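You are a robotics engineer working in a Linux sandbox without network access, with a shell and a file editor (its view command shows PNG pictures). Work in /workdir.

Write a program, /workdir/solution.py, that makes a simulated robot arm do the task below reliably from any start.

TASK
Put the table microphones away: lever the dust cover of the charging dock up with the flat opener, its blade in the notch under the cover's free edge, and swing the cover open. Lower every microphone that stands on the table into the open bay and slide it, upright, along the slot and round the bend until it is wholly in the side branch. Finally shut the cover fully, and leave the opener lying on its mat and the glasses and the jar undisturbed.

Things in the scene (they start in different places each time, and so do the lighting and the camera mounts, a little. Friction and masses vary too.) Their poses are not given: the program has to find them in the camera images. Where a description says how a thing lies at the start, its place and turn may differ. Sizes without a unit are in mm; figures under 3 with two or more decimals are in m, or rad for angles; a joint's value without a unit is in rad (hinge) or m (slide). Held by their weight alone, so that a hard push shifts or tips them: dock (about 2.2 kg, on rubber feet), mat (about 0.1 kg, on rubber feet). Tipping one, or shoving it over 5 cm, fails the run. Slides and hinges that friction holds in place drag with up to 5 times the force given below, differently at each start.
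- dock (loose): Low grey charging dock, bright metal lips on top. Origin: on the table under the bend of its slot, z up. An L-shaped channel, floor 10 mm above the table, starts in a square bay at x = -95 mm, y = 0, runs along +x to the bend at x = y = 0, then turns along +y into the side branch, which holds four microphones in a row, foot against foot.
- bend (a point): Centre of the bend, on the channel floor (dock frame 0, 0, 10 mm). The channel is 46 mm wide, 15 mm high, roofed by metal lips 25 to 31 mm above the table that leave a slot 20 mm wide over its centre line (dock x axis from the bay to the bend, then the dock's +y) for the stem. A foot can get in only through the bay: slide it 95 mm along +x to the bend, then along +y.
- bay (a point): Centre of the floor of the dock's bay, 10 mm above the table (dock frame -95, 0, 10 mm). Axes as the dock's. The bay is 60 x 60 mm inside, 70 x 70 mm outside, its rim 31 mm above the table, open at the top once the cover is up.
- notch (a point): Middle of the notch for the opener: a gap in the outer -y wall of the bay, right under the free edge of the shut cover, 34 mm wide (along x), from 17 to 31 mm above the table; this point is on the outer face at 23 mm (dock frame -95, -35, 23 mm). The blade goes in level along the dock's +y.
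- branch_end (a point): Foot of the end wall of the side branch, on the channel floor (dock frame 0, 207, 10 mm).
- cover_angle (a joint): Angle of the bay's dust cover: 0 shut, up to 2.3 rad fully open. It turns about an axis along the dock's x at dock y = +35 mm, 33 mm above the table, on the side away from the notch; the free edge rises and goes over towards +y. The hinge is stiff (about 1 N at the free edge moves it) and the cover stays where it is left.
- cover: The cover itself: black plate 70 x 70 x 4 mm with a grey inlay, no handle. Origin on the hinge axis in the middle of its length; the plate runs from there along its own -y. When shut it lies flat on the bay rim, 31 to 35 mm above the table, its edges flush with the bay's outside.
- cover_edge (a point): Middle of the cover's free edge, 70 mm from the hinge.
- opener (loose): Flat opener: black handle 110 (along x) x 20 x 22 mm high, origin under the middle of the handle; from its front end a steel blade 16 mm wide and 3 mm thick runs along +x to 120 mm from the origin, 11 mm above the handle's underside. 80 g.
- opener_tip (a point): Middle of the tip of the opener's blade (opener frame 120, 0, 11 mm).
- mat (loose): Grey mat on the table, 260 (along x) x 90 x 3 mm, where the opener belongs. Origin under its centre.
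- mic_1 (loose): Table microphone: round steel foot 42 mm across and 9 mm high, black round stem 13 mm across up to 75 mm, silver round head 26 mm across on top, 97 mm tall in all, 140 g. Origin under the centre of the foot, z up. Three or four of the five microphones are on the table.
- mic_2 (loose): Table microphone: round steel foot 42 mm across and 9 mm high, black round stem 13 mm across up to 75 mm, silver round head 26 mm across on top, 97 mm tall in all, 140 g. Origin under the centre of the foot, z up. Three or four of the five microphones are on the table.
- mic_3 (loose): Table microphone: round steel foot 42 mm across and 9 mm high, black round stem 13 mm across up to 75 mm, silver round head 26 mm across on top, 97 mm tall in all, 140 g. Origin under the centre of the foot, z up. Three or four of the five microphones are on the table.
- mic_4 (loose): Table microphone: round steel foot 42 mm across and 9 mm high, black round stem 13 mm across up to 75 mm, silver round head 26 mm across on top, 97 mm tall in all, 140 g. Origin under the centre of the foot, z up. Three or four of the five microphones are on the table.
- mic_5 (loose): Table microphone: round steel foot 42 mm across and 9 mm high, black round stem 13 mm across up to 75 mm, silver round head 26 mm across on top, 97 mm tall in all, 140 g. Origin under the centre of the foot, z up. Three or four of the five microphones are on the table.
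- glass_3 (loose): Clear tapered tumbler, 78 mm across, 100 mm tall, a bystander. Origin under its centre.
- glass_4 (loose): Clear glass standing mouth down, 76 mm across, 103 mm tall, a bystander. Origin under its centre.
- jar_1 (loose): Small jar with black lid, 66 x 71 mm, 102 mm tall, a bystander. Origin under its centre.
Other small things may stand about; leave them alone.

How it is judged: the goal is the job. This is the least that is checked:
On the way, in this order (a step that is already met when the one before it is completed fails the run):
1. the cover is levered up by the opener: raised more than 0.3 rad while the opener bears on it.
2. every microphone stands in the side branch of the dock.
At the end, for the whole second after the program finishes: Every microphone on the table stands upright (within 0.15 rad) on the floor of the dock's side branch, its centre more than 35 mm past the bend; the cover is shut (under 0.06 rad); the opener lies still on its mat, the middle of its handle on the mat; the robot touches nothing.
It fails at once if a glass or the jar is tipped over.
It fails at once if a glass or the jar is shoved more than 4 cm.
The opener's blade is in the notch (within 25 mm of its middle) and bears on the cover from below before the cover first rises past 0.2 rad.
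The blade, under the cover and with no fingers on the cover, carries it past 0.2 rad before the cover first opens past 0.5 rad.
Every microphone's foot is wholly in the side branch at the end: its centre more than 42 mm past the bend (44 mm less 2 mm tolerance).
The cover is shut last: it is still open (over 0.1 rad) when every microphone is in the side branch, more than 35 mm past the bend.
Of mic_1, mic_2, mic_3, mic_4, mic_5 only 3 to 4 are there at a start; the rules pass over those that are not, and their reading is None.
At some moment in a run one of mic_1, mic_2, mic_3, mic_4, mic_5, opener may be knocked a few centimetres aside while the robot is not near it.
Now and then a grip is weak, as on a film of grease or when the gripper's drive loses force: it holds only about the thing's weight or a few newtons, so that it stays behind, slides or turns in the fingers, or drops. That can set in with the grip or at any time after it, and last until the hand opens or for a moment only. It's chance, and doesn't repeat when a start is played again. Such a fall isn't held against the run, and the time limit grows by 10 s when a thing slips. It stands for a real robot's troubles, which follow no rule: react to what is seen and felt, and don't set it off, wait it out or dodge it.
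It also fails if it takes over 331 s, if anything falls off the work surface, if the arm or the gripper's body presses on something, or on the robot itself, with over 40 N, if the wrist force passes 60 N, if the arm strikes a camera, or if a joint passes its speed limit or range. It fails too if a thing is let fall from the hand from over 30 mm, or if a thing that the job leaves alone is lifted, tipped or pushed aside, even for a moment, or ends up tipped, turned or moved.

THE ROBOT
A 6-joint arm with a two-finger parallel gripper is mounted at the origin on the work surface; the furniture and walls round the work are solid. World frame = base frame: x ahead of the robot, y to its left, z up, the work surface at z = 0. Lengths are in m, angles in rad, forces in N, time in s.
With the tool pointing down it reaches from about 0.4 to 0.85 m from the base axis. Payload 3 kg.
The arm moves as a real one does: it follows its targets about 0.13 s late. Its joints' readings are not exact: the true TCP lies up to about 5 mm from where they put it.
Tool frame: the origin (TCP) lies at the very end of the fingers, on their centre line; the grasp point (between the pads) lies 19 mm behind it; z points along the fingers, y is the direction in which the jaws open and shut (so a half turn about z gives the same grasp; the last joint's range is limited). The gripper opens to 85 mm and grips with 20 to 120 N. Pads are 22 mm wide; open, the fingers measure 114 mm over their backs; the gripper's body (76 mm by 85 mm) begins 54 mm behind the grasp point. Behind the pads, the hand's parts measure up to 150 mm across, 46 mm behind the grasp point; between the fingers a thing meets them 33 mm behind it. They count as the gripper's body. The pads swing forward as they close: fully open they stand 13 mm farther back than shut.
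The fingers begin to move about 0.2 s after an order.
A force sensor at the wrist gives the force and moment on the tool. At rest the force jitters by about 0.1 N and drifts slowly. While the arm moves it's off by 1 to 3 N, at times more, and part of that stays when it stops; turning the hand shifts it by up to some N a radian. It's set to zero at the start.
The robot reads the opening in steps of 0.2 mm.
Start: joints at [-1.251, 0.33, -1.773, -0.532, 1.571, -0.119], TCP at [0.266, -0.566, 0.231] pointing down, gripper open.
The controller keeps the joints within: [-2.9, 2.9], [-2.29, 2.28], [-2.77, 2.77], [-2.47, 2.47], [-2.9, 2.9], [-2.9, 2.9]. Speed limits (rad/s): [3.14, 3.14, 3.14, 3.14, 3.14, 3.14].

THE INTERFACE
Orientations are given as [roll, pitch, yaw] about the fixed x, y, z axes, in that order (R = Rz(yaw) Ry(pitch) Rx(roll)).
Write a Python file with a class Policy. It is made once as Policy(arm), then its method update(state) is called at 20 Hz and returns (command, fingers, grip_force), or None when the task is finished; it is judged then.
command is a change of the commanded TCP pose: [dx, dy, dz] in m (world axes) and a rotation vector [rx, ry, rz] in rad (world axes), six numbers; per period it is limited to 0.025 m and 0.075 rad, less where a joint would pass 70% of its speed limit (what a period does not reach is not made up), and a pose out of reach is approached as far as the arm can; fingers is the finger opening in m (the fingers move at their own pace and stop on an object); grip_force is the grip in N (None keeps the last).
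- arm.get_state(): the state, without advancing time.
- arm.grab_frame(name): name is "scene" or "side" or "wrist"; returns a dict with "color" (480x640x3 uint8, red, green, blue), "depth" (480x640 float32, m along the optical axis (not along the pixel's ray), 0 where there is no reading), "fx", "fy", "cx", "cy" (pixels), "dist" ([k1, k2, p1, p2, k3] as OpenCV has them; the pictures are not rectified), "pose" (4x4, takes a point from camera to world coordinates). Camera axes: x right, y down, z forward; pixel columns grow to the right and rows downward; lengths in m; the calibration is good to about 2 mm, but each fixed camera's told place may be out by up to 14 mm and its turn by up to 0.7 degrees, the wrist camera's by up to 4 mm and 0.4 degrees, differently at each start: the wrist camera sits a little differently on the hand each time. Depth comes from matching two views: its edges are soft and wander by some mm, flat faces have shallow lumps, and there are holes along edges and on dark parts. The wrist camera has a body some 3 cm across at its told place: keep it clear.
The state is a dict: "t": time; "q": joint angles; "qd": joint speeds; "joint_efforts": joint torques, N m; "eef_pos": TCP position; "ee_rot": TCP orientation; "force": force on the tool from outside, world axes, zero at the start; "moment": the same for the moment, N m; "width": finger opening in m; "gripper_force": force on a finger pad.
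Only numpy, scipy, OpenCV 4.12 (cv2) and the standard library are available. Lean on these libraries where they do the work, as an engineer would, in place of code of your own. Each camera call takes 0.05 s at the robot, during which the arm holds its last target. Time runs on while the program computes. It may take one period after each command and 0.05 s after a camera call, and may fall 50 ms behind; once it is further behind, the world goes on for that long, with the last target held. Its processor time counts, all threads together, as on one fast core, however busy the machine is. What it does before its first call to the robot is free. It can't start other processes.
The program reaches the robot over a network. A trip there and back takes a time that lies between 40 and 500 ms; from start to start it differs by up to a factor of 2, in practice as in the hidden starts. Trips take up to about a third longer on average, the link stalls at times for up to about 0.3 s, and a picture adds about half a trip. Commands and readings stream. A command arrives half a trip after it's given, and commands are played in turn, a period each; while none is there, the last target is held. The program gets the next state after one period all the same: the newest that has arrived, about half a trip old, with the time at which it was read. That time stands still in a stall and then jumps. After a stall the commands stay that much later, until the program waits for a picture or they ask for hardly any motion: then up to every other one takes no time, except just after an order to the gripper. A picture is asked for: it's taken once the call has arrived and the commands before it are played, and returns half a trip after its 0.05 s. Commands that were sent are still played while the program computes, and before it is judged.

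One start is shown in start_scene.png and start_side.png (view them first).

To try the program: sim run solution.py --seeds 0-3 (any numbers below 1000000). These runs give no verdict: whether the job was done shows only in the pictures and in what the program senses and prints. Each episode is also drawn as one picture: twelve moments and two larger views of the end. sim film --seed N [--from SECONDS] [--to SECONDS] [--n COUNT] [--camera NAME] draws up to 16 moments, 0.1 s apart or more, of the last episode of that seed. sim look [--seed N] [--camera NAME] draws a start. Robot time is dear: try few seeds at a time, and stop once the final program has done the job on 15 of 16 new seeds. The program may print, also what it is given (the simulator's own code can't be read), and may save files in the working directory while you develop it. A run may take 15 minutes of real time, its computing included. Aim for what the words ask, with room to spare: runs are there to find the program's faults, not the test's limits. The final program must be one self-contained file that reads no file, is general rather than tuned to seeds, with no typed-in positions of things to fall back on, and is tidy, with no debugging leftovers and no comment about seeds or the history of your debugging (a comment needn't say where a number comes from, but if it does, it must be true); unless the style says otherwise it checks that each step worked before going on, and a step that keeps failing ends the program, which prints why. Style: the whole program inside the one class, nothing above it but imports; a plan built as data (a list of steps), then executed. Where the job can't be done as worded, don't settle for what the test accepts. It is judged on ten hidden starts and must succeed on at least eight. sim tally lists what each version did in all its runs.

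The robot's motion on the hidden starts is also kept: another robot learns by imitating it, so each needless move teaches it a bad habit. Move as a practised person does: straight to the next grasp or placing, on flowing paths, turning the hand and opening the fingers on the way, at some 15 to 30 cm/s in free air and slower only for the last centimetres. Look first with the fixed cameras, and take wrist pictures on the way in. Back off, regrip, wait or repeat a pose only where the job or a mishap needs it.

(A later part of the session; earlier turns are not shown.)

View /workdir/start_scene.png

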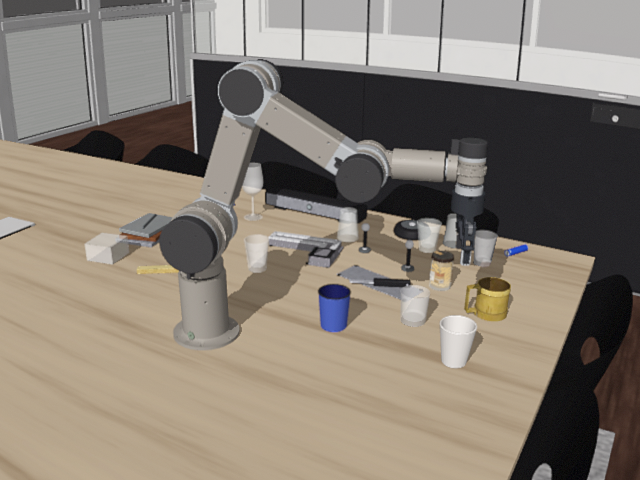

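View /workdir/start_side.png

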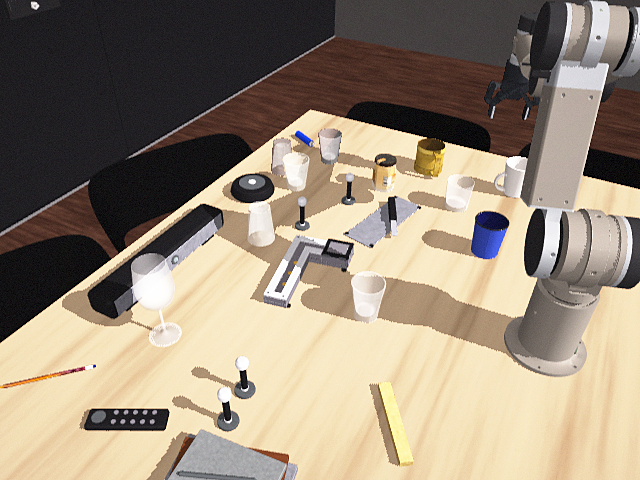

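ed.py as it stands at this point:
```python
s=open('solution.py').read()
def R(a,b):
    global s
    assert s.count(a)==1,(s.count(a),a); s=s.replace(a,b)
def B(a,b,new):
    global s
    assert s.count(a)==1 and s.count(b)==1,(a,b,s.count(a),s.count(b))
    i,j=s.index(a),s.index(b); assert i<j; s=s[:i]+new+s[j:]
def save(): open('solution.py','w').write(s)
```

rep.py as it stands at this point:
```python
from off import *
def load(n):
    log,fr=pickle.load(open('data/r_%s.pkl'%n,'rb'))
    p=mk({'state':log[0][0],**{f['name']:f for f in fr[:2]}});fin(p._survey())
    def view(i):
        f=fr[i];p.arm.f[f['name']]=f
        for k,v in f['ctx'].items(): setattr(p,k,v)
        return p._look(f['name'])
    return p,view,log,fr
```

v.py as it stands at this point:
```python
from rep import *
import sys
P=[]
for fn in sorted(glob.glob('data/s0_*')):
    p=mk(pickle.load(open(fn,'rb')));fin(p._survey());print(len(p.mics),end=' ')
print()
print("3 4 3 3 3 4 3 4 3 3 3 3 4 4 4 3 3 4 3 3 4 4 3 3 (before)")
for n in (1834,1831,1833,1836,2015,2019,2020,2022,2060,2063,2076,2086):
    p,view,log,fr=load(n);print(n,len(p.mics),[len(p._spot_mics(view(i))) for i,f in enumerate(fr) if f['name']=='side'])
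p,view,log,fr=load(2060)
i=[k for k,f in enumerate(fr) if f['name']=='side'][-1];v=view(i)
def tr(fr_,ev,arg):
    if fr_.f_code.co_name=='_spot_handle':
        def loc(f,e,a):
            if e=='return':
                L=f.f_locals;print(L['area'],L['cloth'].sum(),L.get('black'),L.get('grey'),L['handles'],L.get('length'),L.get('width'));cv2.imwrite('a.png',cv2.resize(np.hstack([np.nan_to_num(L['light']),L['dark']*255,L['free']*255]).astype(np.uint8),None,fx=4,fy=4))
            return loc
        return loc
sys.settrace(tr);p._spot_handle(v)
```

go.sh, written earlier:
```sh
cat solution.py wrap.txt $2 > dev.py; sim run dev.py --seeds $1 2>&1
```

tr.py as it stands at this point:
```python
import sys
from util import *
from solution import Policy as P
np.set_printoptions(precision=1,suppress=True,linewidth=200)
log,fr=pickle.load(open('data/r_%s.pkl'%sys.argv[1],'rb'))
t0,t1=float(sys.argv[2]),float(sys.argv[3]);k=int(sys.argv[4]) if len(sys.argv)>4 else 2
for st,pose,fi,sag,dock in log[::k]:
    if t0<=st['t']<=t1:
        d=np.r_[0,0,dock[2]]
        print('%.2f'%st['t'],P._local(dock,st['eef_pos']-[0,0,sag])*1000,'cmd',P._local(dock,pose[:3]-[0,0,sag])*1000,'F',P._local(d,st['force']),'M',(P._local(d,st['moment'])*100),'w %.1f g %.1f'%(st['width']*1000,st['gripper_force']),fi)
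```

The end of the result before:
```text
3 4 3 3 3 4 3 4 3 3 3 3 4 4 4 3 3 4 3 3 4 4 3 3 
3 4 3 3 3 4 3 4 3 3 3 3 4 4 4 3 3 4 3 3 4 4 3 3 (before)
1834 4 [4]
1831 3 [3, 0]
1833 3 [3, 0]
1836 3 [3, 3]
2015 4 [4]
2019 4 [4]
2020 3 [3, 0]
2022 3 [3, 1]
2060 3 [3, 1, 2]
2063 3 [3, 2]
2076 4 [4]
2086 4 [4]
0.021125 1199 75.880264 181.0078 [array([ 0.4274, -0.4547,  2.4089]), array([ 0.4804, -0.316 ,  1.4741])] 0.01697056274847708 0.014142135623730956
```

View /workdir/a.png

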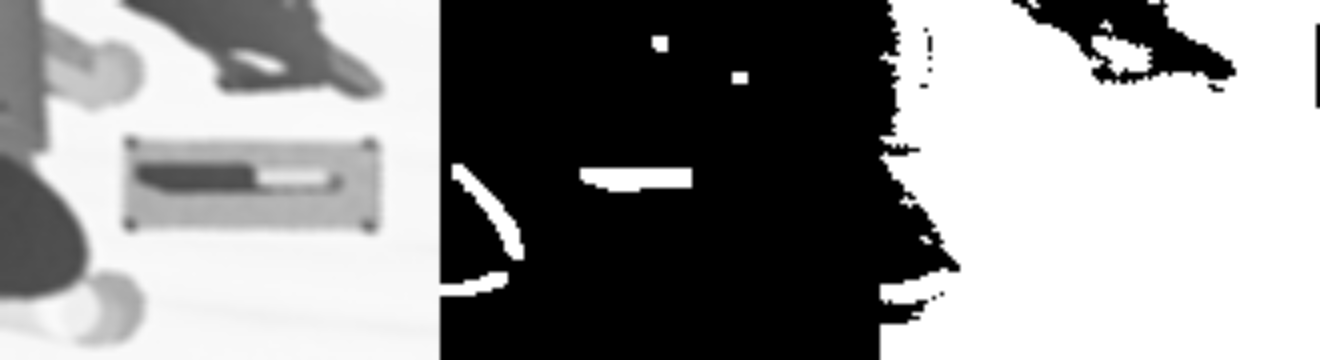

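```bash
cd /workdir; python3 - <<'E'
from ed import *
R("""        low = ~(self._sample(view, view.points[..., 2], grid + [0, 0, self.MAT_TOP]) > 0.04)
""","""        heights = self._sample(view, view.points[..., 2], grid + [0, 0, 0.013])
        low = ~(heights > 0.04)
""")
R("""        handles = []
        for group in self._clusters(grid[dark > 0], 0.006):
""","""        handles = []
        for group in self._clusters(np.dstack([grid[..., :2], heights])[dark > 0], 0.006):
""")
R("if 0.085 < length < 0.135 and width < 0.06 and len(group) > 80:","if 0.085 < length < 0.135 and width < 0.06 and np.isfinite(group[:, 2]).sum() > 40:")
save()
E
cat > inject.txt <<'E'
Logged = Policy
class Policy(Logged):
    def __init__(s, arm):
        super().__init__(arm); s.mode=None; s.on=None; s.n=0
        for f in sorted(os.listdir('/workdir/q')):
            try: os.rename('/workdir/q/'+f,'/workdir/qd/'+f); s.mode=f[-1]; break
            except OSError: pass
        print('MODE',s.mode)
    def _job(s):
        j=super()._job()
        if s.mode in 'DEFHI': return j[:2]
        left=[x for x in j[2:-3] if x[2].top[1]>0.15]
        return j[:2]+(left or j[2:])[:1]
    def update(s,st):
        r=super().update(st)
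        if r is None or s.dock is None: return r
        c,w,g=r; x,y,z=s._local(s.dock,s.pose[:3]); mic=s.held not in (None,'opener'); op=s.held=='opener'; m=s.mode
        if s.on is None:
            if (m=='A' and mic and z>.14 or m=='B' and mic and z>.16 and y<50 or m=='C' and mic and z<.09 and abs(x)<.01 and y>.03
                or m=='G' and mic and z>.13 and y<.045 or m=='D' and op and z>.03 or m=='E' and op and z<.02 and y>-.125 and y<-.1 and abs(x+.095)<.003 and s.dock_sure
                or m=='F' and op and s.dock_sure and y>-.075 and z<.085 or m=='H' and op and z>.08 or m=='I' and op and s.dock_sure and y>-.095 and z<.085
                or m=='J' and mic and z>.16 and y<.085 or m=='K' and mic and z>.16 and y<.065):
                s.on=True; print('   inject at',st['t'],x,y,z)
        if s.on:
            s.n+=1
            if m in 'DEI':
                if w>0: s.on=False
                else: w=s.WEAK
            else:
                w=.034 if mic else .028
                if s.n>(12 if m=='C' else 4): s.on=False
        return c,w,g
    WEAK=.0196
E
mkdir -p q qd; touch q/1A q/2J q/3C q/4G q/5D q/6E q/7F q/8H; bash go.sh 14-21 inject.txt | grep -v -E "done: (survey)|drawn"
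```

```text
seed 14: ran (30.59 s, 0.1 s of it while the program computed)
  peaks (forces smoothed over 0.04 s; joint_speed as a share of its limit): {'wrist_N': 10.84, 'joint_speed': 0.29}
  printed:
    MODE J
       handle [-0.0445 -0.0038]
       dock d [-14.2  -1.1 -18.8]
       hold [-0.0319  0.      0.003 ] 0.001 True
       hold [-0.0351  0.      0.0032] -0.001 True
       cover True 1.934
     10.5 s  done: lever the cover open
     12.7 s  done: lay the opener on its mat
       inject at 18.975 -0.11164911093692823 0.07507238413150755 0.18830506319420734
     19.8 s  could not stow microphone 3: it slipped out of the fingers
     21.5 s  could not stow microphone 3: it is not to be seen standing where it was
     24.0 s  could not stow microphone 3: it is not to be seen standing where it was
     26.5 s  could not stow microphone 3: it is not to be seen standing where it was
     29.0 s  could not stow microphone 3: it is not to be seen standing where it was
    Giving up: could not stow microphone 3 in 5 attempts.
    /workdir/data/r_2240.pkl
seed 15: ran (30.72 s, 0.11 s of it while the program computed)
  peaks (forces smoothed over 0.04 s; joint_speed as a share of its limit): {'wrist_N': 10.95, 'joint_speed': 0.32}
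  printed:
    MODE G
       handle [-0.0426  0.0071]
       dock d [ -1.9  -6.6 -21.8]
       hold [-0.0335  0.      0.0026] 0.006 True
       dock d [-1.4  0.1  6.7]
       hold [-0.0356  0.      0.0028] 0.004 True
       cover True 1.954
     10.6 s  done: lever the cover open
     13.2 s  done: lay the opener on its mat
       inject at 19.4167 -0.12894744346880727 0.043474095620129015 0.1885715210024292
     20.2 s  could not stow microphone 2: it slipped out of the fingers
     21.9 s  could not stow microphone 2: it is not to be seen standing where it was
     24.3 s  could not stow microphone 2: it is not to be seen standing where it was
     26.7 s  could not stow microphone 2: it is not to be seen standing where it was
     29.2 s  could not stow microphone 2: it is not to be seen standing where it was
    Giving up: could not stow microphone 2 in 5 attempts.
    /workdir/data/r_2242.pkl
seed 16: ran (34.99 s, 0.1 s of it while the program computed)
  peaks (forces smoothed over 0.04 s; joint_speed as a share of its limit): {'wrist_N': 10.92, 'joint_speed': 0.32}
  printed:
    MODE A
       handle [-0.0597  0.0003]
       dock d [ -6.1   5.7 -13.7]
       hold [-0.0313  0.      0.0029] 0.003 True
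       hold [-0.0335  0.      0.003 ] 0.001 True
       cover True 1.954
     11.2 s  done: lever the cover open
     13.9 s  done: lay the opener on its mat
     19.8 s  could not stow microphone 1: it slipped out of the fingers
       inject at 23.15 -0.1155405970763469 0.1782884075326905 0.14304279497614347
     23.9 s  could not stow microphone 1: it slipped out of the fingers
       mic 1 moved [-0.0045  0.0607  0.0006]
     33.4 s  done: stow microphone 1
    The job is done.
    /workdir/data/r_2244.pkl
seed 17: ran (40.39 s, 0.1 s of it while the program computed)
  peaks (forces smoothed over 0.04 s; joint_speed as a share of its limit): {'wrist_N': 30.39, 'joint_speed': 0.32}
  printed:
    MODE C
       handle [-0.0348 -0.0132]
       dock d [ 5.   1.1 -1.9]
       hold [-0.0318  0.      0.0059] -0.065 True
       hold [-0.0343  0.      0.0062] -0.067 True
       cover True 1.949
     10.3 s  done: lever the cover open
     12.4 s  done: lay the opener on its mat
       inject at 22.2 -4.318771636377078e-05 0.0337504321319205 0.08259040704224765
     23.7 s  could not stow microphone 2: it slipped out of the fingers
       mic 2 moved [-0.0044 -0.0766  0.0005]
     27.3 s  could not stow microphone 2: met a force of 15 N
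     30.7 s  could not stow microphone 2: met a force of 12 N
       mic 2 moved [0.0015 0.0207 0.0008]
     34.9 s  could not stow microphone 2: met a force of 12 N
       mic 2 moved [0.0008 0.0205 0.0008]
     38.9 s  done: stow microphone 2
    The job is done.
    /workdir/data/r_2241.pkl
seed 18: ran (23.56 s, 0.1 s of it while the program computed)
  peaks (forces smoothed over 0.04 s; joint_speed as a share of its limit): {'wrist_N': 9.13, 'joint_speed': 0.31}
  printed:
    MODE D
       handle [-0.0401 -0.0164]
       inject at 6.4417 -0.037135398153857926 -0.34905741767176324 0.03208773699335832
       dock d [-6.8  1.9 -1.2]
       hold [-0.0321  0.      0.0022] 0.001 True
      7.8 s  could not lever the cover open: the grip on the opener gave way
       hold [-0.0321  0.      0.0021] 0.002 False
       hold [-0.0313  0.      0.0026] 0.005 True
       hold [-0.0333  0.      0.0032] -0.007 True
       cover True 1.956
     19.2 s  done: lever the cover open
     21.9 s  done: lay the opener on its mat
    The job is done.
    /workdir/data/r_2283.pkl
seed 19: ran (27.42 s, 0.09 s of it while the program computed)
  peaks (forces smoothed over 0.04 s; joint_speed as a share of its limit): {'wrist_N': 17.92, 'joint_speed': 0.3}
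  printed:
    MODE E
       handle [-0.046   0.0027]
       dock d [-18.1  -4.5 -35.4]
       hold [-0.0314  0.      0.0033] -0.0 True
       inject at 8.4833 -0.09500000000000003 -0.12470988161712597 0.015605273625442572
       dock d [-0.8  1.9 22.7]
       hold [-0.0422  0.     -0.0251] 0.589 False
       cover True 0.645
     11.8 s  could not lever the cover open: the cover only opened to 0.65 rad
       hold [-0.0392  0.     -0.0185] 0.598 False
       hold [-0.0323  0.      0.0039] -0.006 True
       hold [-0.0347  0.      0.0041] -0.008 True
       cover True 1.962
     23.5 s  done: lever the cover open
     25.8 s  done: lay the opener on its mat
    The job is done.
    /workdir/data/r_2291.pkl
seed 20: ran (28.64 s, 0.07 s of it while the program computed)
  peaks (forces smoothed over 0.04 s; joint_speed as a share of its limit): {'wrist_N': 40.71, 'joint_speed': 0.32}
  printed:
    MODE F
       handle [-0.0332 -0.0082]
       dock d [-16.   -3.2 -35.4]
       hold [-0.0316  0.      0.0029] 0.003 True
       inject at 10.2667 -0.09500000000000001 -0.07132722342361451 0.07540641270528782
       dock d [ -1.6   0.  -22.7]
       hold [-0.0548  0.     -0.0673] 0.477 False
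       cover True 1.38
     11.2 s  could not lever the cover open: it slipped out of the fingers
     14.9 s  could not lever the cover open: the opener needs another grip
       hold [-0.0394  0.     -0.0003] -0.043 True
       dock d [ -2.1   0.1 -13.7]
       hold [-0.0388  0.      0.001 ] -0.061 True
       cover True 1.956
     24.7 s  done: lever the cover open
     27.1 s  done: lay the opener on its mat
    The job is done.
    /workdir/data/r_2299.pkl
seed 21: ran (27.17 s, 0.09 s of it while the program computed)
  peaks (forces smoothed over 0.04 s; joint_speed as a share of its limit): {'wrist_N': 14.88, 'joint_speed': 0.36}
  printed:
    MODE H
       handle [-0.0254  0.0022]
       inject at 6.2083 -0.09331133744392925 -0.1560890223294186 0.08618724272683777
       dock d [10.3  1.3  0.4]
       hold [-0.0089  0.      0.021 ] -0.813 False
      6.6 s  could not lever the cover open: the grip on the opener gave way
      7.0 s  could not lever the cover open: it slipped out of the fingers
       hold [-0.0429  0.     -0.0044] 0.032 False
     11.2 s  could not lever the cover open: the grip on the opener gave way
       hold [-0.0429  0.     -0.0043] 0.031 False
       hold [-0.0438  0.     -0.0041] 0.032 False
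     18.4 s  could not lever the cover open: the grip on the opener gave way
       hold [-0.0449  0.     -0.003 ] 0.021 False
       hold [-0.0421  0.     -0.0035] 0.028 False
     25.6 s  could not lever the cover open: the grip on the opener gave way
    Giving up: could not lever the cover open in 5 attempts.
    /workdir/data/r_2307.pkl
8 run
```

```bash
cd /workdir; cat > v.py <<'E'
from rep import *
ims=[]
def at(n,t):
    log,fr=pickle.load(open('data/r_%s.pkl'%n,'rb'));f=min(fr,key=lambda f:abs(f['t']-t))
    im=f['color'][...,::-1].copy();cv2.putText(im,'%s t=%.1f'%(n,f['t']),(5,30),0,1,(0,0,255),2);ims.append(im)
for a in [(2240,21.5),(2242,21.9),(2241,25),(2241,28.3),(2241,3.3),(2307,8),(2307,11.2),(2299,11.2),(2299,13)]: at(*a)
cv2.imwrite('a.png',np.vstack([np.hstack(ims[i:i+3]) for i in (0,3,6)]))
E
python3 v.py; python3 tr.py 2241 22 31 2; python3 tr.py 2299 10 16 3;python3 tr.py 2244 18.3 19.9 2
```

View /workdir/a.png

```text
22.05 [-4.8  0.5 84.3] cmd [-0.  18.9 83.6] F [-0.2 -2.4 -1.5] M [ 3.9 -4.8 -8.1] w 23.7 g 44.2 0.0
22.15 [-1.2  5.1 84.2] cmd [-0.  28.8 83.6] F [ 0.8 -2.1 -1.4] M [ 4.7 -3.7 -8.4] w 23.7 g 44.2 0.0
22.25 [-0.2 12.8 84.2] cmd [-0.  38.7 83.6] F [ 0.1 -2.2 -1.2] M [ 6.4 -1.8 -7.1] w 23.7 g 44.2 0.0
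22.35 [ 0.1 22.3 84.2] cmd [-0.  48.6 83.6] F [-0.2 -2.4 -1.1] M [ 8.1 -1.  -8. ] w 23.7 g 44.2 0.0
22.45 [ 0.1 32.2 84.2] cmd [-0.  58.6 83.6] F [-0.2 -2.4 -1.6] M [ 8.7 -1.  -7.9] w 23.7 g 44.2 0.0
22.55 [ 0.2 42.2 84.3] cmd [-0.  68.5 83.6] F [ 0.  -2.4  0.8] M [ 7.8 -0.4 -7.3] w 30.9 g 0.0 0.0
22.65 [ 0.2 52.1 84.4] cmd [-0.  78.4 83.6] F [ 0.6 -2.  -0. ] M [ 8.8 -1.1 -8.8] w 34.0 g 0.0 0.0
22.75 [ 0.2 62.  84.3] cmd [-0.  88.4 83.6] F [-0.2 -2.3 -0.1] M [ 8.2 -0.4 -7.3] w 34.0 g 0.0 0.0
22.85 [ 0.2 71.9 84.3] cmd [-0.  98.3 83.6] F [-0.7 -1.7  0.1] M [ 8.2 -1.2 -8.4] w 34.0 g 0.0 0.0
22.95 [ 0.1 81.8 84.3] cmd [ -0.  108.2  83.6] F [-0.3 -2.3 -0.2] M [ 8.3  0.2 -8.4] w 34.0 g 0.0 0.0
23.05 [ 0.1 91.7 84.2] cmd [ -0.  118.1  83.6] F [ 0.  -1.9  0.1] M [ 9.2 -0.9 -8.4] w 34.0 g 0.0 0.0
23.10 [ 0.1 96.7 84.2] cmd [ -0.  128.1  83.6] F [-0.8 -1.8 -0.3] M [ 8.  -0.7 -8.1] w 34.0 g 0.0 0.0
23.25 [  0.1 111.5  84.2] cmd [ -0.  138.   83.6] F [ 0.5 -2.   0.3] M [ 9.6 -0.6 -7.5] w 19.5 g 0.0 0.0
23.35 [  0.  120.   84.2] cmd [ -0.  143.   83.6] F [-0.4 -2.3 -0.1] M [ 7.6 -0.2 -8.2] w 4.4 g 0.0 0.05
23.45 [  0.1 129.2  84.2] cmd [ -0.  143.   83.6] F [ 0.1 -2.2  0.1] M [ 8.2 -1.2 -8.2] w 0.0 g 0.0 0.05
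23.55 [  0.  138.2  84.2] cmd [ -0.  143.   83.6] F [-0.8 -1.6 -0.4] M [14.8  0.4 -7.6] w 0.0 g 0.0 0.05
23.65 [ -0.  142.   84.2] cmd [ -0.  143.   83.6] F [ 0.  -1.7 -0.2] M [10.1 -0.  -8.8] w 0.0 g 0.0 0.05
23.75 [  0.  142.7  84.2] cmd [ -0.  143.   87.1] F [ 0.1 -2.3  0.1] M [ 9.6 -0.1 -8. ] w 10.9 g 0.0 0.05
23.85 [  0.  142.7  84.2] cmd [ -0.  143.   97.3] F [ 0.1 -2.5  0.1] M [ 8.2 -0.  -8.3] w 25.8 g 0.0 0.05
23.95 [ -0.3 142.7  83.8] cmd [ -0.  142.3 110.6] F [-0.2 -2.4  0.1] M [ 9.1 -0.6 -8.4] w 40.7 g 0.0 0.05
24.05 [ -1.7 142.6  84.7] cmd [ -0.  138.2 121.6] F [ 0.1 -2.4 -1. ] M [ 7.9  0.3 -8.1] w 49.9 g 0.0 0.05
24.15 [ -1.1 142.6  96. ] cmd [ -0.  130.6 130.5] F [ 0.6 -2.3 -0.4] M [ 8.3 -1.4 -7.7] w 50.0 g 0.0 0.05
24.25 [ -0.9 142.7 108.7] cmd [ -0.  119.9 137.6] F [ 0.5 -3.5 -0.4] M [ 7.6 -2.  -8.2] w 50.0 g 0.0 0.05
24.35 [ -1.3 140.9 120. ] cmd [  0.  108.5 144.9] F [ 0.3 -1.4 -0.6] M [13.2 -0.1 -8.4] w 50.0 g 0.0 0.05
24.45 [ -0.9 132.7 129.7] cmd [  0.  103.  148.3] F [ 0.2 -2.3 -0.5] M [11.3 -0.4 -8.3] w 50.0 g 0.0 0.05
24.55 [  0.4 120.9 138.6] cmd [  0.4 101.  148.6] F [-0.6 -2.7  0.3] M [ 6.9 -1.  -6.9] w 50.0 g 0.0 0.05
24.86 [  1.2 102.3 150.1] cmd [  0.4  95.3 145.8] F [ 0.1 -2.3  0.3] M [ 6.7  0.4 -7.2] w 50.0 g 0.0 0.05
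24.96 [  1.2 101.6 150.2] cmd [  0.4  83.2 139.9] F [-0.1 -1.9  0.1] M [ 8.7  0.1 -7.4] w 50.0 g 0.0 0.05
25.06 [  1.6  98.8 150.2] cmd [  0.3  66.4 131.7] F [ 0.  -0.7  0.2] M [16.1 -0.6 -7.4] w 50.0 g 0.0 0.05
25.16 [  2.1  90.6 148.9] cmd [  0.3  53.9 125.6] F [ 0.2 -0.9  1.7] M [11.8 -1.3 -6.9] w 50.0 g 0.0 0.05
25.26 [  1.8  76.8 141.6] cmd [  0.2  47.  120. ] F [ 0.9 -2.8  0.3] M [ 8.5 -0.6 -7.3] w 50.0 g 0.0 0.05
25.36 [  1.2  62.2 132.8] cmd [  0.2  43.7 112. ] F [-0.1 -2.9  0.3] M [ 5.7  0.1 -7.8] w 50.0 g 0.0 0.05
25.46 [  0.9  51.7 125.8] cmd [  0.2  43.4 102.8] F [ 0.1 -2.5  0.7] M [ 4.7  0.1 -7. ] w 50.0 g 0.0 0.05
25.56 [  0.7  45.8 118.4] cmd [ 0.2 43.4 93. ] F [ 0.1 -2.8  0.2] M [ 5.3 -0.4 -8.1] w 50.0 g 0.0 0.05
25.66 [  0.5  43.6 109.8] cmd [ 0.2 43.4 83.9] F [ 0.1 -1.9  0.8] M [ 7.2 -0.3 -9.1] w 50.0 g 0.0 0.05
25.76 [  0.5  43.2 100.2] cmd [ 0.2 43.4 80.5] F [-0.4 -2.3  0.3] M [ 7.7 -0.2 -7.8] w 50.0 g 0.0 0.05
25.86 [ 0.4 43.2 90.6] cmd [ 0.2 43.4 80.5] F [-0.8 -2.6 -0.3] M [ 8.4 -0.7 -8. ] w 50.0 g 0.0 0.0
25.96 [ 0.2 43.2 83.8] cmd [ 0.2 43.4 80.5] F [-0.  -2.6 -0.5] M [ 8.6  0.1 -8.3] w 50.0 g 0.0 0.0
26.06 [ 0.2 43.2 81.5] cmd [ 0.2 43.4 80.5] F [ 0.1 -2.   0.1] M [ 8.6 -0.1 -7.7] w 50.0 g 0.0 0.0
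26.16 [ 0.4 43.2 81.2] cmd [ 0.2 43.4 80.5] F [ 0.1 -2.2  0.2] M [ 7.8 -0.3 -8.2] w 43.0 g 0.0 0.0
26.26 [ 0.4 43.2 81.2] cmd [ 0.2 43.4 80.5] F [-0.  -2.2  0.1] M [ 7.9 -0.7 -8.1] w 28.1 g 0.0 0.0
26.36 [ 0.6 43.2 81.4] cmd [ 0.2 43.4 80.5] F [-0.8 -2.2  3.4] M [ 7.7 17.9 -8. ] w 23.9 g 44.0 0.0
26.46 [ 0.5 43.2 81.3] cmd [ 0.  43.8 82.3] F [-0.8 -2.2  3.5] M [ 7.6 17.4 -8.5] w 23.9 g 44.0 0.0
26.56 [ 0.5 43.2 81.3] cmd [-0.  47.6 82.5] F [-0.7 -2.3  3.3] M [ 8.1 16.7 -8.2] w 23.9 g 44.0 0.0
26.66 [ 0.5 43.2 81.3] cmd [-0.  56.6 82.5] F [-0.8 -2.1  3.4] M [ 8.  17.2 -7.5] w 23.9 g 44.0 0.0
26.76 [ 0.5 43.1 81.3] cmd [-0.  66.3 82.5] F [-1.  -2.3  3.4] M [ 8.  17.3 -8.2] w 23.9 g 44.0 0.0
26.86 [ 0.4 46.2 81.4] cmd [-0.  76.1 82.5] F [-0.4 -5.3 12.1] M [-55.3  -5.5  -9.2] w 23.9 g 44.7 0.0
26.96 [-0.3 54.5 81.3] cmd [ 0.  80.9 82.5] F [ 0.2 -5.9 18.1] M [-69.6 -10.4  -9.4] w 23.9 g 45.3 0.05
27.06 [-0.1 63.  82.1] cmd [ 0.  80.9 82.5] F [-0.9 -8.6 30.3] M [-127.    21.4   -8. ] w 23.9 g 46.4 0.05
27.16 [-0.2 71.2 82.6] cmd [ 0.  80.9 82.5] F [ -0.1 -10.3  22.8] M [-169.9    8.5   -7.2] w 23.9 g 45.8 0.05
27.26 [-0.5 72.6 82.4] cmd [ 0.  80.9 82.5] F [  0.1 -13.8  14.8] M [-206.5   -9.6   -6.4] w 24.4 g 25.8 0.05
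27.36 [-1.6 74.4 81.4] cmd [ 0.  80.9 85.7] F [-0.2 -2.3 -0.1] M [ 8.3  0.4 -8.4] w 38.4 g 0.0 0.05
27.46 [-2.2 76.6 81. ] cmd [ 0.  80.9 95.4] F [-0.6 -2.5 -0.4] M [ 8.3  5.  -7.9] w 49.9 g 0.0 0.05
27.56 [-1.9 78.2 81.2] cmd [ -0.   80.5 108.7] F [ 0.3 -2.1  0. ] M [ 9.1 -4.  -7.3] w 50.0 g 0.0 0.05
27.66 [-2.  79.3 86. ] cmd [ -0.   77.  119.5] F [ 0.4 -2.1 -0.3] M [ 7.8 -0.9 -7.9] w 50.0 g 0.0 0.05
27.76 [-1.1 79.8 98.2] cmd [ -0.1  70.  128.5] F [-0.3 -2.7  0.1] M [ 7.3 -1.3 -8.1] w 50.0 g 0.0 0.05
27.86 [ -0.9  79.8 110.2] cmd [ -0.1  60.3 135.1] F [-0.1 -2.  -0.2] M [ 8.9 -1.2 -8.4] w 50.0 g 0.0 0.05
27.96 [ -1.1  78.1 120.8] cmd [ -0.2  47.6 142.5] F [ 0.5 -1.6  0.4] M [13.2  0.1 -7.3] w 50.0 g 0.0 0.05
28.06 [ -0.7  69.8 129.7] cmd [ -0.3  39.3 147.3] F [-0.4 -2.4 -0.7] M [11.2  0.  -7.5] w 50.0 g 0.0 0.05
28.16 [ -0.5  58.  137.4] cmd [ -0.3  36.5 149. ] F [-0.  -1.8 -0.1] M [ 7.3 -0.  -7.6] w 50.0 g 0.0 0.05
28.45 [ -0.6  36.5 149.1] cmd [ -0.6  37.7 145.9] F [ 0.  -2.1  0.1] M [ 6.7 -0.  -7.7] w 50.0 g 0.0 0.05
28.55 [ -0.6  35.9 149.4] cmd [ -0.6  42.8 136.8] F [-0.1 -2.2 -0. ] M [ 6.6 -1.2 -6.7] w 50.0 g 0.0 0.05
28.65 [ -0.7  35.9 149.3] cmd [ -0.5  49.  124.3] F [ 0.  -2.1 -0.1] M [ 7.5  0.3 -7.2] w 50.0 g 0.0 0.05
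28.75 [  1.3  36.  147.8] cmd [ -0.4  51.4 113.5] F [-0.1 -3.5  0.6] M [ 1.2  0.9 -7. ] w 50.0 g 0.0 0.05
28.85 [  3.   40.7 138.3] cmd [ -0.4  51.7 103.5] F [ 0.1 -2.1  0.9] M [ 9.3 -0.1 -8.4] w 50.0 g 0.0 0.05
28.95 [  2.7  45.1 126.2] cmd [-0.4 51.7 93.6] F [-0.  -2.2  0.8] M [10.3  0.2 -8.3] w 50.0 g 0.0 0.05
29.05 [  2.5  47.3 115.3] cmd [-0.4 51.7 84.2] F [-0.  -2.   1.1] M [ 8.1 -0.7 -8.3] w 50.0 g 0.0 0.05
29.15 [  1.6  48.9 103.6] cmd [-0.4 51.7 80.7] F [-0.1 -1.7 -0.1] M [ 8.9 -0.6 -8.1] w 50.0 g 0.0 0.05
29.25 [ 0.8 50.  92.6] cmd [-0.4 51.7 80.7] F [ 0.3 -1.8 -0.4] M [ 8.1 -0.2 -7.4] w 50.0 g 0.0 0.0
29.35 [ 0.2 50.7 85.1] cmd [-0.4 51.7 80.7] F [ 0.1 -2.1 -0.1] M [ 8.3 -0.6 -7.7] w 50.0 g 0.0 0.0
29.45 [-0.  51.1 82.3] cmd [-0.4 51.7 80.7] F [-0.2 -2.1 -0. ] M [ 7.7 -1.1 -8.1] w 50.0 g 0.0 0.0
29.55 [-0.1 51.3 81.7] cmd [-0.4 51.7 80.7] F [ 0.2 -2.1  0.2] M [ 7.6 -0.2 -7.6] w 43.0 g 0.0 0.0
29.65 [-0.1 51.4 81.6] cmd [-0.4 51.7 80.7] F [ 0.2 -2.1  0.2] M [ 7.8 -1.1 -7.5] w 28.1 g 0.0 0.0
29.75 [-0.  51.5 81.7] cmd [-0.4 51.7 80.7] F [-0.8 -2.2  3.1] M [ 7.1 15.6 -8. ] w 23.9 g 44.0 0.0
29.85 [-0.  51.4 81.7] cmd [-0.  52.1 82.4] F [-0.6 -2.2  3.2] M [ 6.4 15.3 -8.2] w 23.9 g 44.0 0.0
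29.95 [-0.  51.5 81.7] cmd [ 0.  56.2 82.5] F [-0.9 -2.5  3.2] M [ 6.2 15.4 -7.3] w 23.9 g 44.0 0.0
30.05 [-0.  51.6 81.7] cmd [-0.  65.4 82.5] F [-0.9 -2.8  3.4] M [-1.6 13.2 -8.1] w 23.9 g 44.1 0.0
30.15 [-0.1 53.4 81.7] cmd [ 0.  75.2 82.5] F [ 0.4 -4.5  6.6] M [-29.2  -5.8  -9. ] w 23.9 g 44.3 0.0
30.25 [-0.6 59.4 81.7] cmd [-0.  85.1 82.5] F [-0.4 -4.2  6.1] M [-23.7  -6.3  -8.5] w 23.9 g 44.2 0.0
30.35 [-1.4 68.2 81.7] cmd [-0.  90.  82.5] F [ 0.1 -5.6 15.1] M [-60.6  -4.9  -8.6] w 23.9 g 45.0 0.05
30.45 [-1.9 78.  81.9] cmd [-0.  90.  82.5] F [ 0.4 -3.6  5.1] M [-25.4  -9.   -8.9] w 23.7 g 44.2 0.05
30.55 [-2.  86.7 81.9] cmd [-0.  90.  82.5] F [ 0.9 -1.6 -1.7] M [  6.7 -19.8  -7.4] w 23.7 g 44.1 0.05
30.65 [-1.4 89.4 82.2] cmd [-0.  90.  82.5] F [-0.  -1.9 -1. ] M [11.3 -0.9 -8.3] w 24.3 g 25.4 0.05
30.75 [-0.6 89.8 82.8] cmd [-0.  90.  85.9] F [ 0.1 -2.   0.4] M [ 8.6 -0.8 -8.1] w 38.2 g 0.0 0.05
30.85 [-0.3 89.8 82.9] cmd [-0.  90.  95.9] F [ 0.2 -2.   0.3] M [ 8.3 -0.  -8.6] w 49.9 g 0.0 0.05
30.95 [-0.8 89.8 82.3] cmd [ -0.   89.8 108.5] F [ 0.1 -2.3 -0. ] M [ 8.5 -1.4 -8. ] w 50.0 g 0.0 0.05
10.12 [ -94.9 -103.7   48.5] cmd [-95.  -84.6  69.9] F [-0.2 -7.2 -3.4] M [-33.4   3.2 -11.1] w 17.2 g 112.0 0.0
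10.27 [-94.8 -95.8  60.6] cmd [-95.  -71.3  76.4] F [-0.1 -7.4 -2.1] M [-41.3   4.6 -10. ] w 17.2 g 112.1 0.0
10.42 [-94.7 -84.8  70.4] cmd [-95.  -56.8  79.3] F [-0.5 -7.7 -0.8] M [-45.8   0.2 -12.7] w 17.2 g 112.1 0.0
10.57 [-94.7 -71.4  76.8] cmd [-95.  -42.   78.2] F [ 0.5 -7.6 -0.9] M [-44.5   1.4 -13.1] w 17.2 g 112.2 0.0
10.72 [-94.6 -56.4  79.7] cmd [-95.  -34.6  76.2] F [ 0.4 -6.1  0.4] M [ -6.7   0.2 -12. ] w 27.9 g 0.0 0.0
10.87 [-95.5 -42.1  78.6] cmd [-95.  -34.6  76.2] F [-0.2 -5.5  0.2] M [ -4.6  -0.4 -11.9] w 25.6 g 0.0 0.0
11.26 [-92.2 -36.6  77.6] cmd [-92.5 -40.3  78.4] F [ 0.2 -5.7  0.2] M [ -6.7  -0.2 -11.5] w 0.0 g 0.0 0.060000000000000005
11.40 [-92.3 -36.5  77.1] cmd [-92.1 -52.1  90.3] F [ 0.  -5.9 -0. ] M [ -6.7   0.4 -12.2] w 0.0 g 0.0 0.060000000000000005
11.56 [-92.6 -37.7  77.8] cmd [-91.5 -73.7 112.1] F [ 0.5 -5.6 -0. ] M [ -3.   -1.6 -12.1] w 2.5 g 0.0 0.060000000000000005
11.71 [-95.9 -49.3  86.8] cmd [-90.9 -92.3 130.9] F [ 0.5 -5.3 -1.1] M [ -2.9   0.9 -11.8] w 24.4 g 0.0 0.060000000000000005
11.86 [-94.6 -69.4 107.2] cmd [ -90.7 -100.4  139.1] F [ 0.1 -4.2 -0.3] M [ -7.   -0.1 -11.5] w 47.0 g 0.0 0.060000000000000005
12.24 [-92. -99. 138.] cmd [ -91.4 -100.7  137.4] F [ 0.2 -5.7  0.2] M [ -7.2  -0.6 -11.8] w 60.0 g 0.0 0.045000000000000005
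12.39 [ -91.3 -100.5  139.5] cmd [-95.  -97.8 121.8] F [ 0.2 -5.7 -0.1] M [ -6.5  -0.7 -12. ] w 60.0 g 0.0 0.045000000000000005
12.54 [ -90.7 -101.9  139.8] cmd [-101.7  -92.3   93. ] F [-0.7 -5.5 -0.5] M [ -4.5   4.2 -11.6] w 56.5 g 0.0 0.045000000000000005
12.69 [-92.5 -99.5 125.8] cmd [-108.7  -86.7   63. ] F [ 0.3 -6.4 -0.1] M [ -7.6  -0.3 -11.2] w 45.1 g 0.0 0.045000000000000005
12.84 [-98.5 -94.5  97.4] cmd [-112.2  -83.9   42.9] F [ 0.3 -5.5 -0.9] M [-10.8   0.7 -11.1] w 45.1 g 0.0 0.045000000000000005
12.99 [-105.   -89.4   68.9] cmd [-112.9  -83.3   27.7] F [-0.2 -5.8 -0.1] M [-13.    3.6 -11.3] w 45.1 g 0.0 0.045000000000000005
13.13 [-108.4  -86.6   49.2] cmd [-112.9  -83.3   13.4] F [-1.5 -5.  -1.4] M [-14.3   4.4 -11.1] w 45.1 g 0.0 0.045000000000000005
13.28 [-109.5  -85.7   33. ] cmd [-112.9  -83.3    9.9] F [-0.1 -5.8 -0.3] M [-15.4   3.3 -11.4] w 45.1 g 0.0 0.0
13.44 [-111.1  -85.    18. ] cmd [-112.9  -83.3    9.9] F [-0.2 -6.4 -0.9] M [-15.5   2.9 -11.4] w 45.1 g 0.0 0.0
13.59 [-112.   -84.2   12.3] cmd [-112.9  -83.3    9.9] F [-0.7 -5.4 -0.4] M [-14.7   4.2 -11.6] w 45.1 g 0.0 0.0
13.74 [-112.2  -83.9   11.2] cmd [-112.9  -83.3    9.9] F [-0.5 -5.8 -0.4] M [-15.    2.5 -11.7] w 27.9 g 0.0 0.0
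13.89 [-111.9  -84.    11.4] cmd [-112.9  -83.3    9.9] F [-0.5 -5.9  4.8] M [-15.9   7.4 -15.4] w 19.5 g 107.8 0.0
14.04 [-111.9  -84.    11.4] cmd [-112.9  -90.9   10. ] F [-0.8 -6.2  4.9] M [-16.    6.6 -15.4] w 19.5 g 107.8 0.0
14.18 [-111.9  -84.2   11.4] cmd [-112.9 -105.7   10.1] F [-0.3 -4.6  3.9] M [  7.2  -1.1 -10.9] w 19.5 g 107.8 0.0
14.34 [-113.   -91.9   11.2] cmd [-112.9 -120.5   10.3] F [ 0.5 -4.4  2.8] M [-15.7   1.4 -11.3] w 19.5 g 108.1 0.0
14.49 [-113.7 -105.2   10.3] cmd [-112.9 -135.3   10.5] F [ 0.5 -2.7  9.9] M [ -9.4   5.9 -11.7] w 19.5 g 109.1 0.0
14.63 [-113.8 -118.8    9.8] cmd [-112.9 -150.1   10.7] F [-0.1 -2.4 11.9] M [ -9.2   5.9 -12. ] w 19.5 g 109.3 0.0
14.79 [-113.8 -134.2    9.6] cmd [-112.9 -161.4   10.8] F [ 0.4 -2.3 13.4] M [ -8.3   6.1 -11.8] w 19.5 g 109.5 0.0
14.94 [-113.7 -148.7    9.6] cmd [-112.9 -162.7   14.4] F [-0.  -2.  13.6] M [ -9.6   6.2 -11.3] w 19.5 g 109.6 0.0
15.09 [-113.8 -158.9    9.6] cmd [-113.4 -164.3   25. ] F [ 0.1 -2.5 13.8] M [-13.4   2.2 -11.5] w 19.5 g 109.6 0.0
15.24 [-114.8 -161.    12.2] cmd [-115.8 -173.    27.8] F [-0.5 -5.7 -2. ] M [-10.    3.2 -11. ] w 19.5 g 107.7 0.0
15.39 [-114.6 -163.8   21.9] cmd [-121.2 -192.7   28.4] F [ 0.3 -5.5 -0.6] M [-13.1   1.4 -11.1] w 19.5 g 107.7 0.0
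15.54 [-117.4 -173.2   26.1] cmd [-130.7 -226.7   29.4] F [-1.3 -4.2 -2.5] M [ -9.3   8.8 -10.9] w 19.5 g 107.7 0.0
15.69 [-122.3 -193.6   27.8] cmd [-141.4 -265.5   30.5] F [ 0.5 -5.4 -1.2] M [ -9.2   0.2 -11.2] w 19.5 g 107.7 0.0
15.84 [-131.  -226.5   29.2] cmd [-151.1 -300.4   31.5] F [ 0.2 -4.7 -2. ] M [-10.5   1.  -11.2] w 19.5 g 107.7 0.0
15.99 [-140.2 -265.3   33.6] cmd [-156.9 -321.3   32.1] F [ 0.8 -5.5 -1.1] M [-10.    2.8 -11.3] w 19.5 g 107.7 0.0
18.34 [-125.8  269.   103.2] cmd [-125.2  270.7   73.8] F [0.8 3.5 0.4] M [16.1 -2.4  8.9] w 50.0 g 0.0 0.05
18.44 [-124.3  270.7   94.9] cmd [-125.2  270.7   70.6] F [0.8 3.8 0.6] M [15.7 -2.6  9.4] w 50.0 g 0.0 0.05
18.54 [-122.7  271.9   86.9] cmd [-125.2  270.7   70.6] F [0.5 3.9 0.5] M [14.7 -2.8  9.3] w 50.0 g 0.0 0.0
18.64 [-123.   271.7   78.4] cmd [-125.2  270.7   70.6] F [0.8 4.1 0.2] M [14.5 -2.8  9.1] w 50.0 g 0.0 0.0
18.74 [-123.8  271.1   73.5] cmd [-125.2  270.7   70.6] F [ 0.4  3.7 -0.5] M [15.2 -1.7  8.7] w 50.0 g 0.0 0.0
18.84 [-124.2  270.9   72.1] cmd [-125.2  270.7   70.6] F [0.4 3.8 0. ] M [15.4 -1.8  8.9] w 49.5 g 0.0 0.0
18.94 [-124.5  270.7   71.7] cmd [-125.2  270.7   70.6] F [ 0.5  3.7 -0.1] M [15.  -2.4  9.8] w 35.5 g 0.0 0.0
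19.04 [-124.5  270.7   71.7] cmd [-125.2  270.7   70.6] F [-1.   3.2  5.2] M [ 9.9 16.8  9.4] w 23.9 g 44.0 0.0
19.13 [-124.5  270.7   71.7] cmd [-125.2  270.7   71.8] F [-0.1  3.8  3.1] M [12.9  6.5  9.1] w 23.9 g 44.1 0.0
19.24 [-124.5  270.7   71.7] cmd [-125.2  270.7   78.5] F [-0.3  3.7  1.9] M [14.   7.9  8.9] w 23.9 g 43.9 0.0
19.34 [-124.9  270.4   71.4] cmd [-125.1  270.    88.9] F [0.9 3.7 0.7] M [15.2 -7.8  9.6] w 25.0 g 10.4 0.0
19.44 [-124.9  270.4   71.3] cmd [-124.6  265.7   96.9] F [1.  4.  0.9] M [17.7 -8.9  9.5] w 25.0 g 9.4 0.0
19.54 [-126.   269.7   75. ] cmd [-123.8  258.2  102.3] F [ 0.7  3.8 -1.6] M [15.7 -1.8  9.3] w 25.0 g 9.0 0.0
19.64 [-126.8  269.1   84.3] cmd [-122.4  246.   108.8] F [ 0.1  3.4 -0.8] M [16.5 -4.6  9.1] w 25.0 g 7.6 0.0
19.74 [-126.3  268.7   95.2] cmd [-120.4  227.6  118.6] F [-0.5  4.3  3.7] M [21.5 15.2  8.8] w 17.8 g 2.7 0.0
19.84 [-125.4  261.7  102.1] cmd [-119.1  216.1  125.9] F [ 0.3  4.4 -0.8] M [19.9 -1.   9.8] w 1.7 g 0.0 0.05
```

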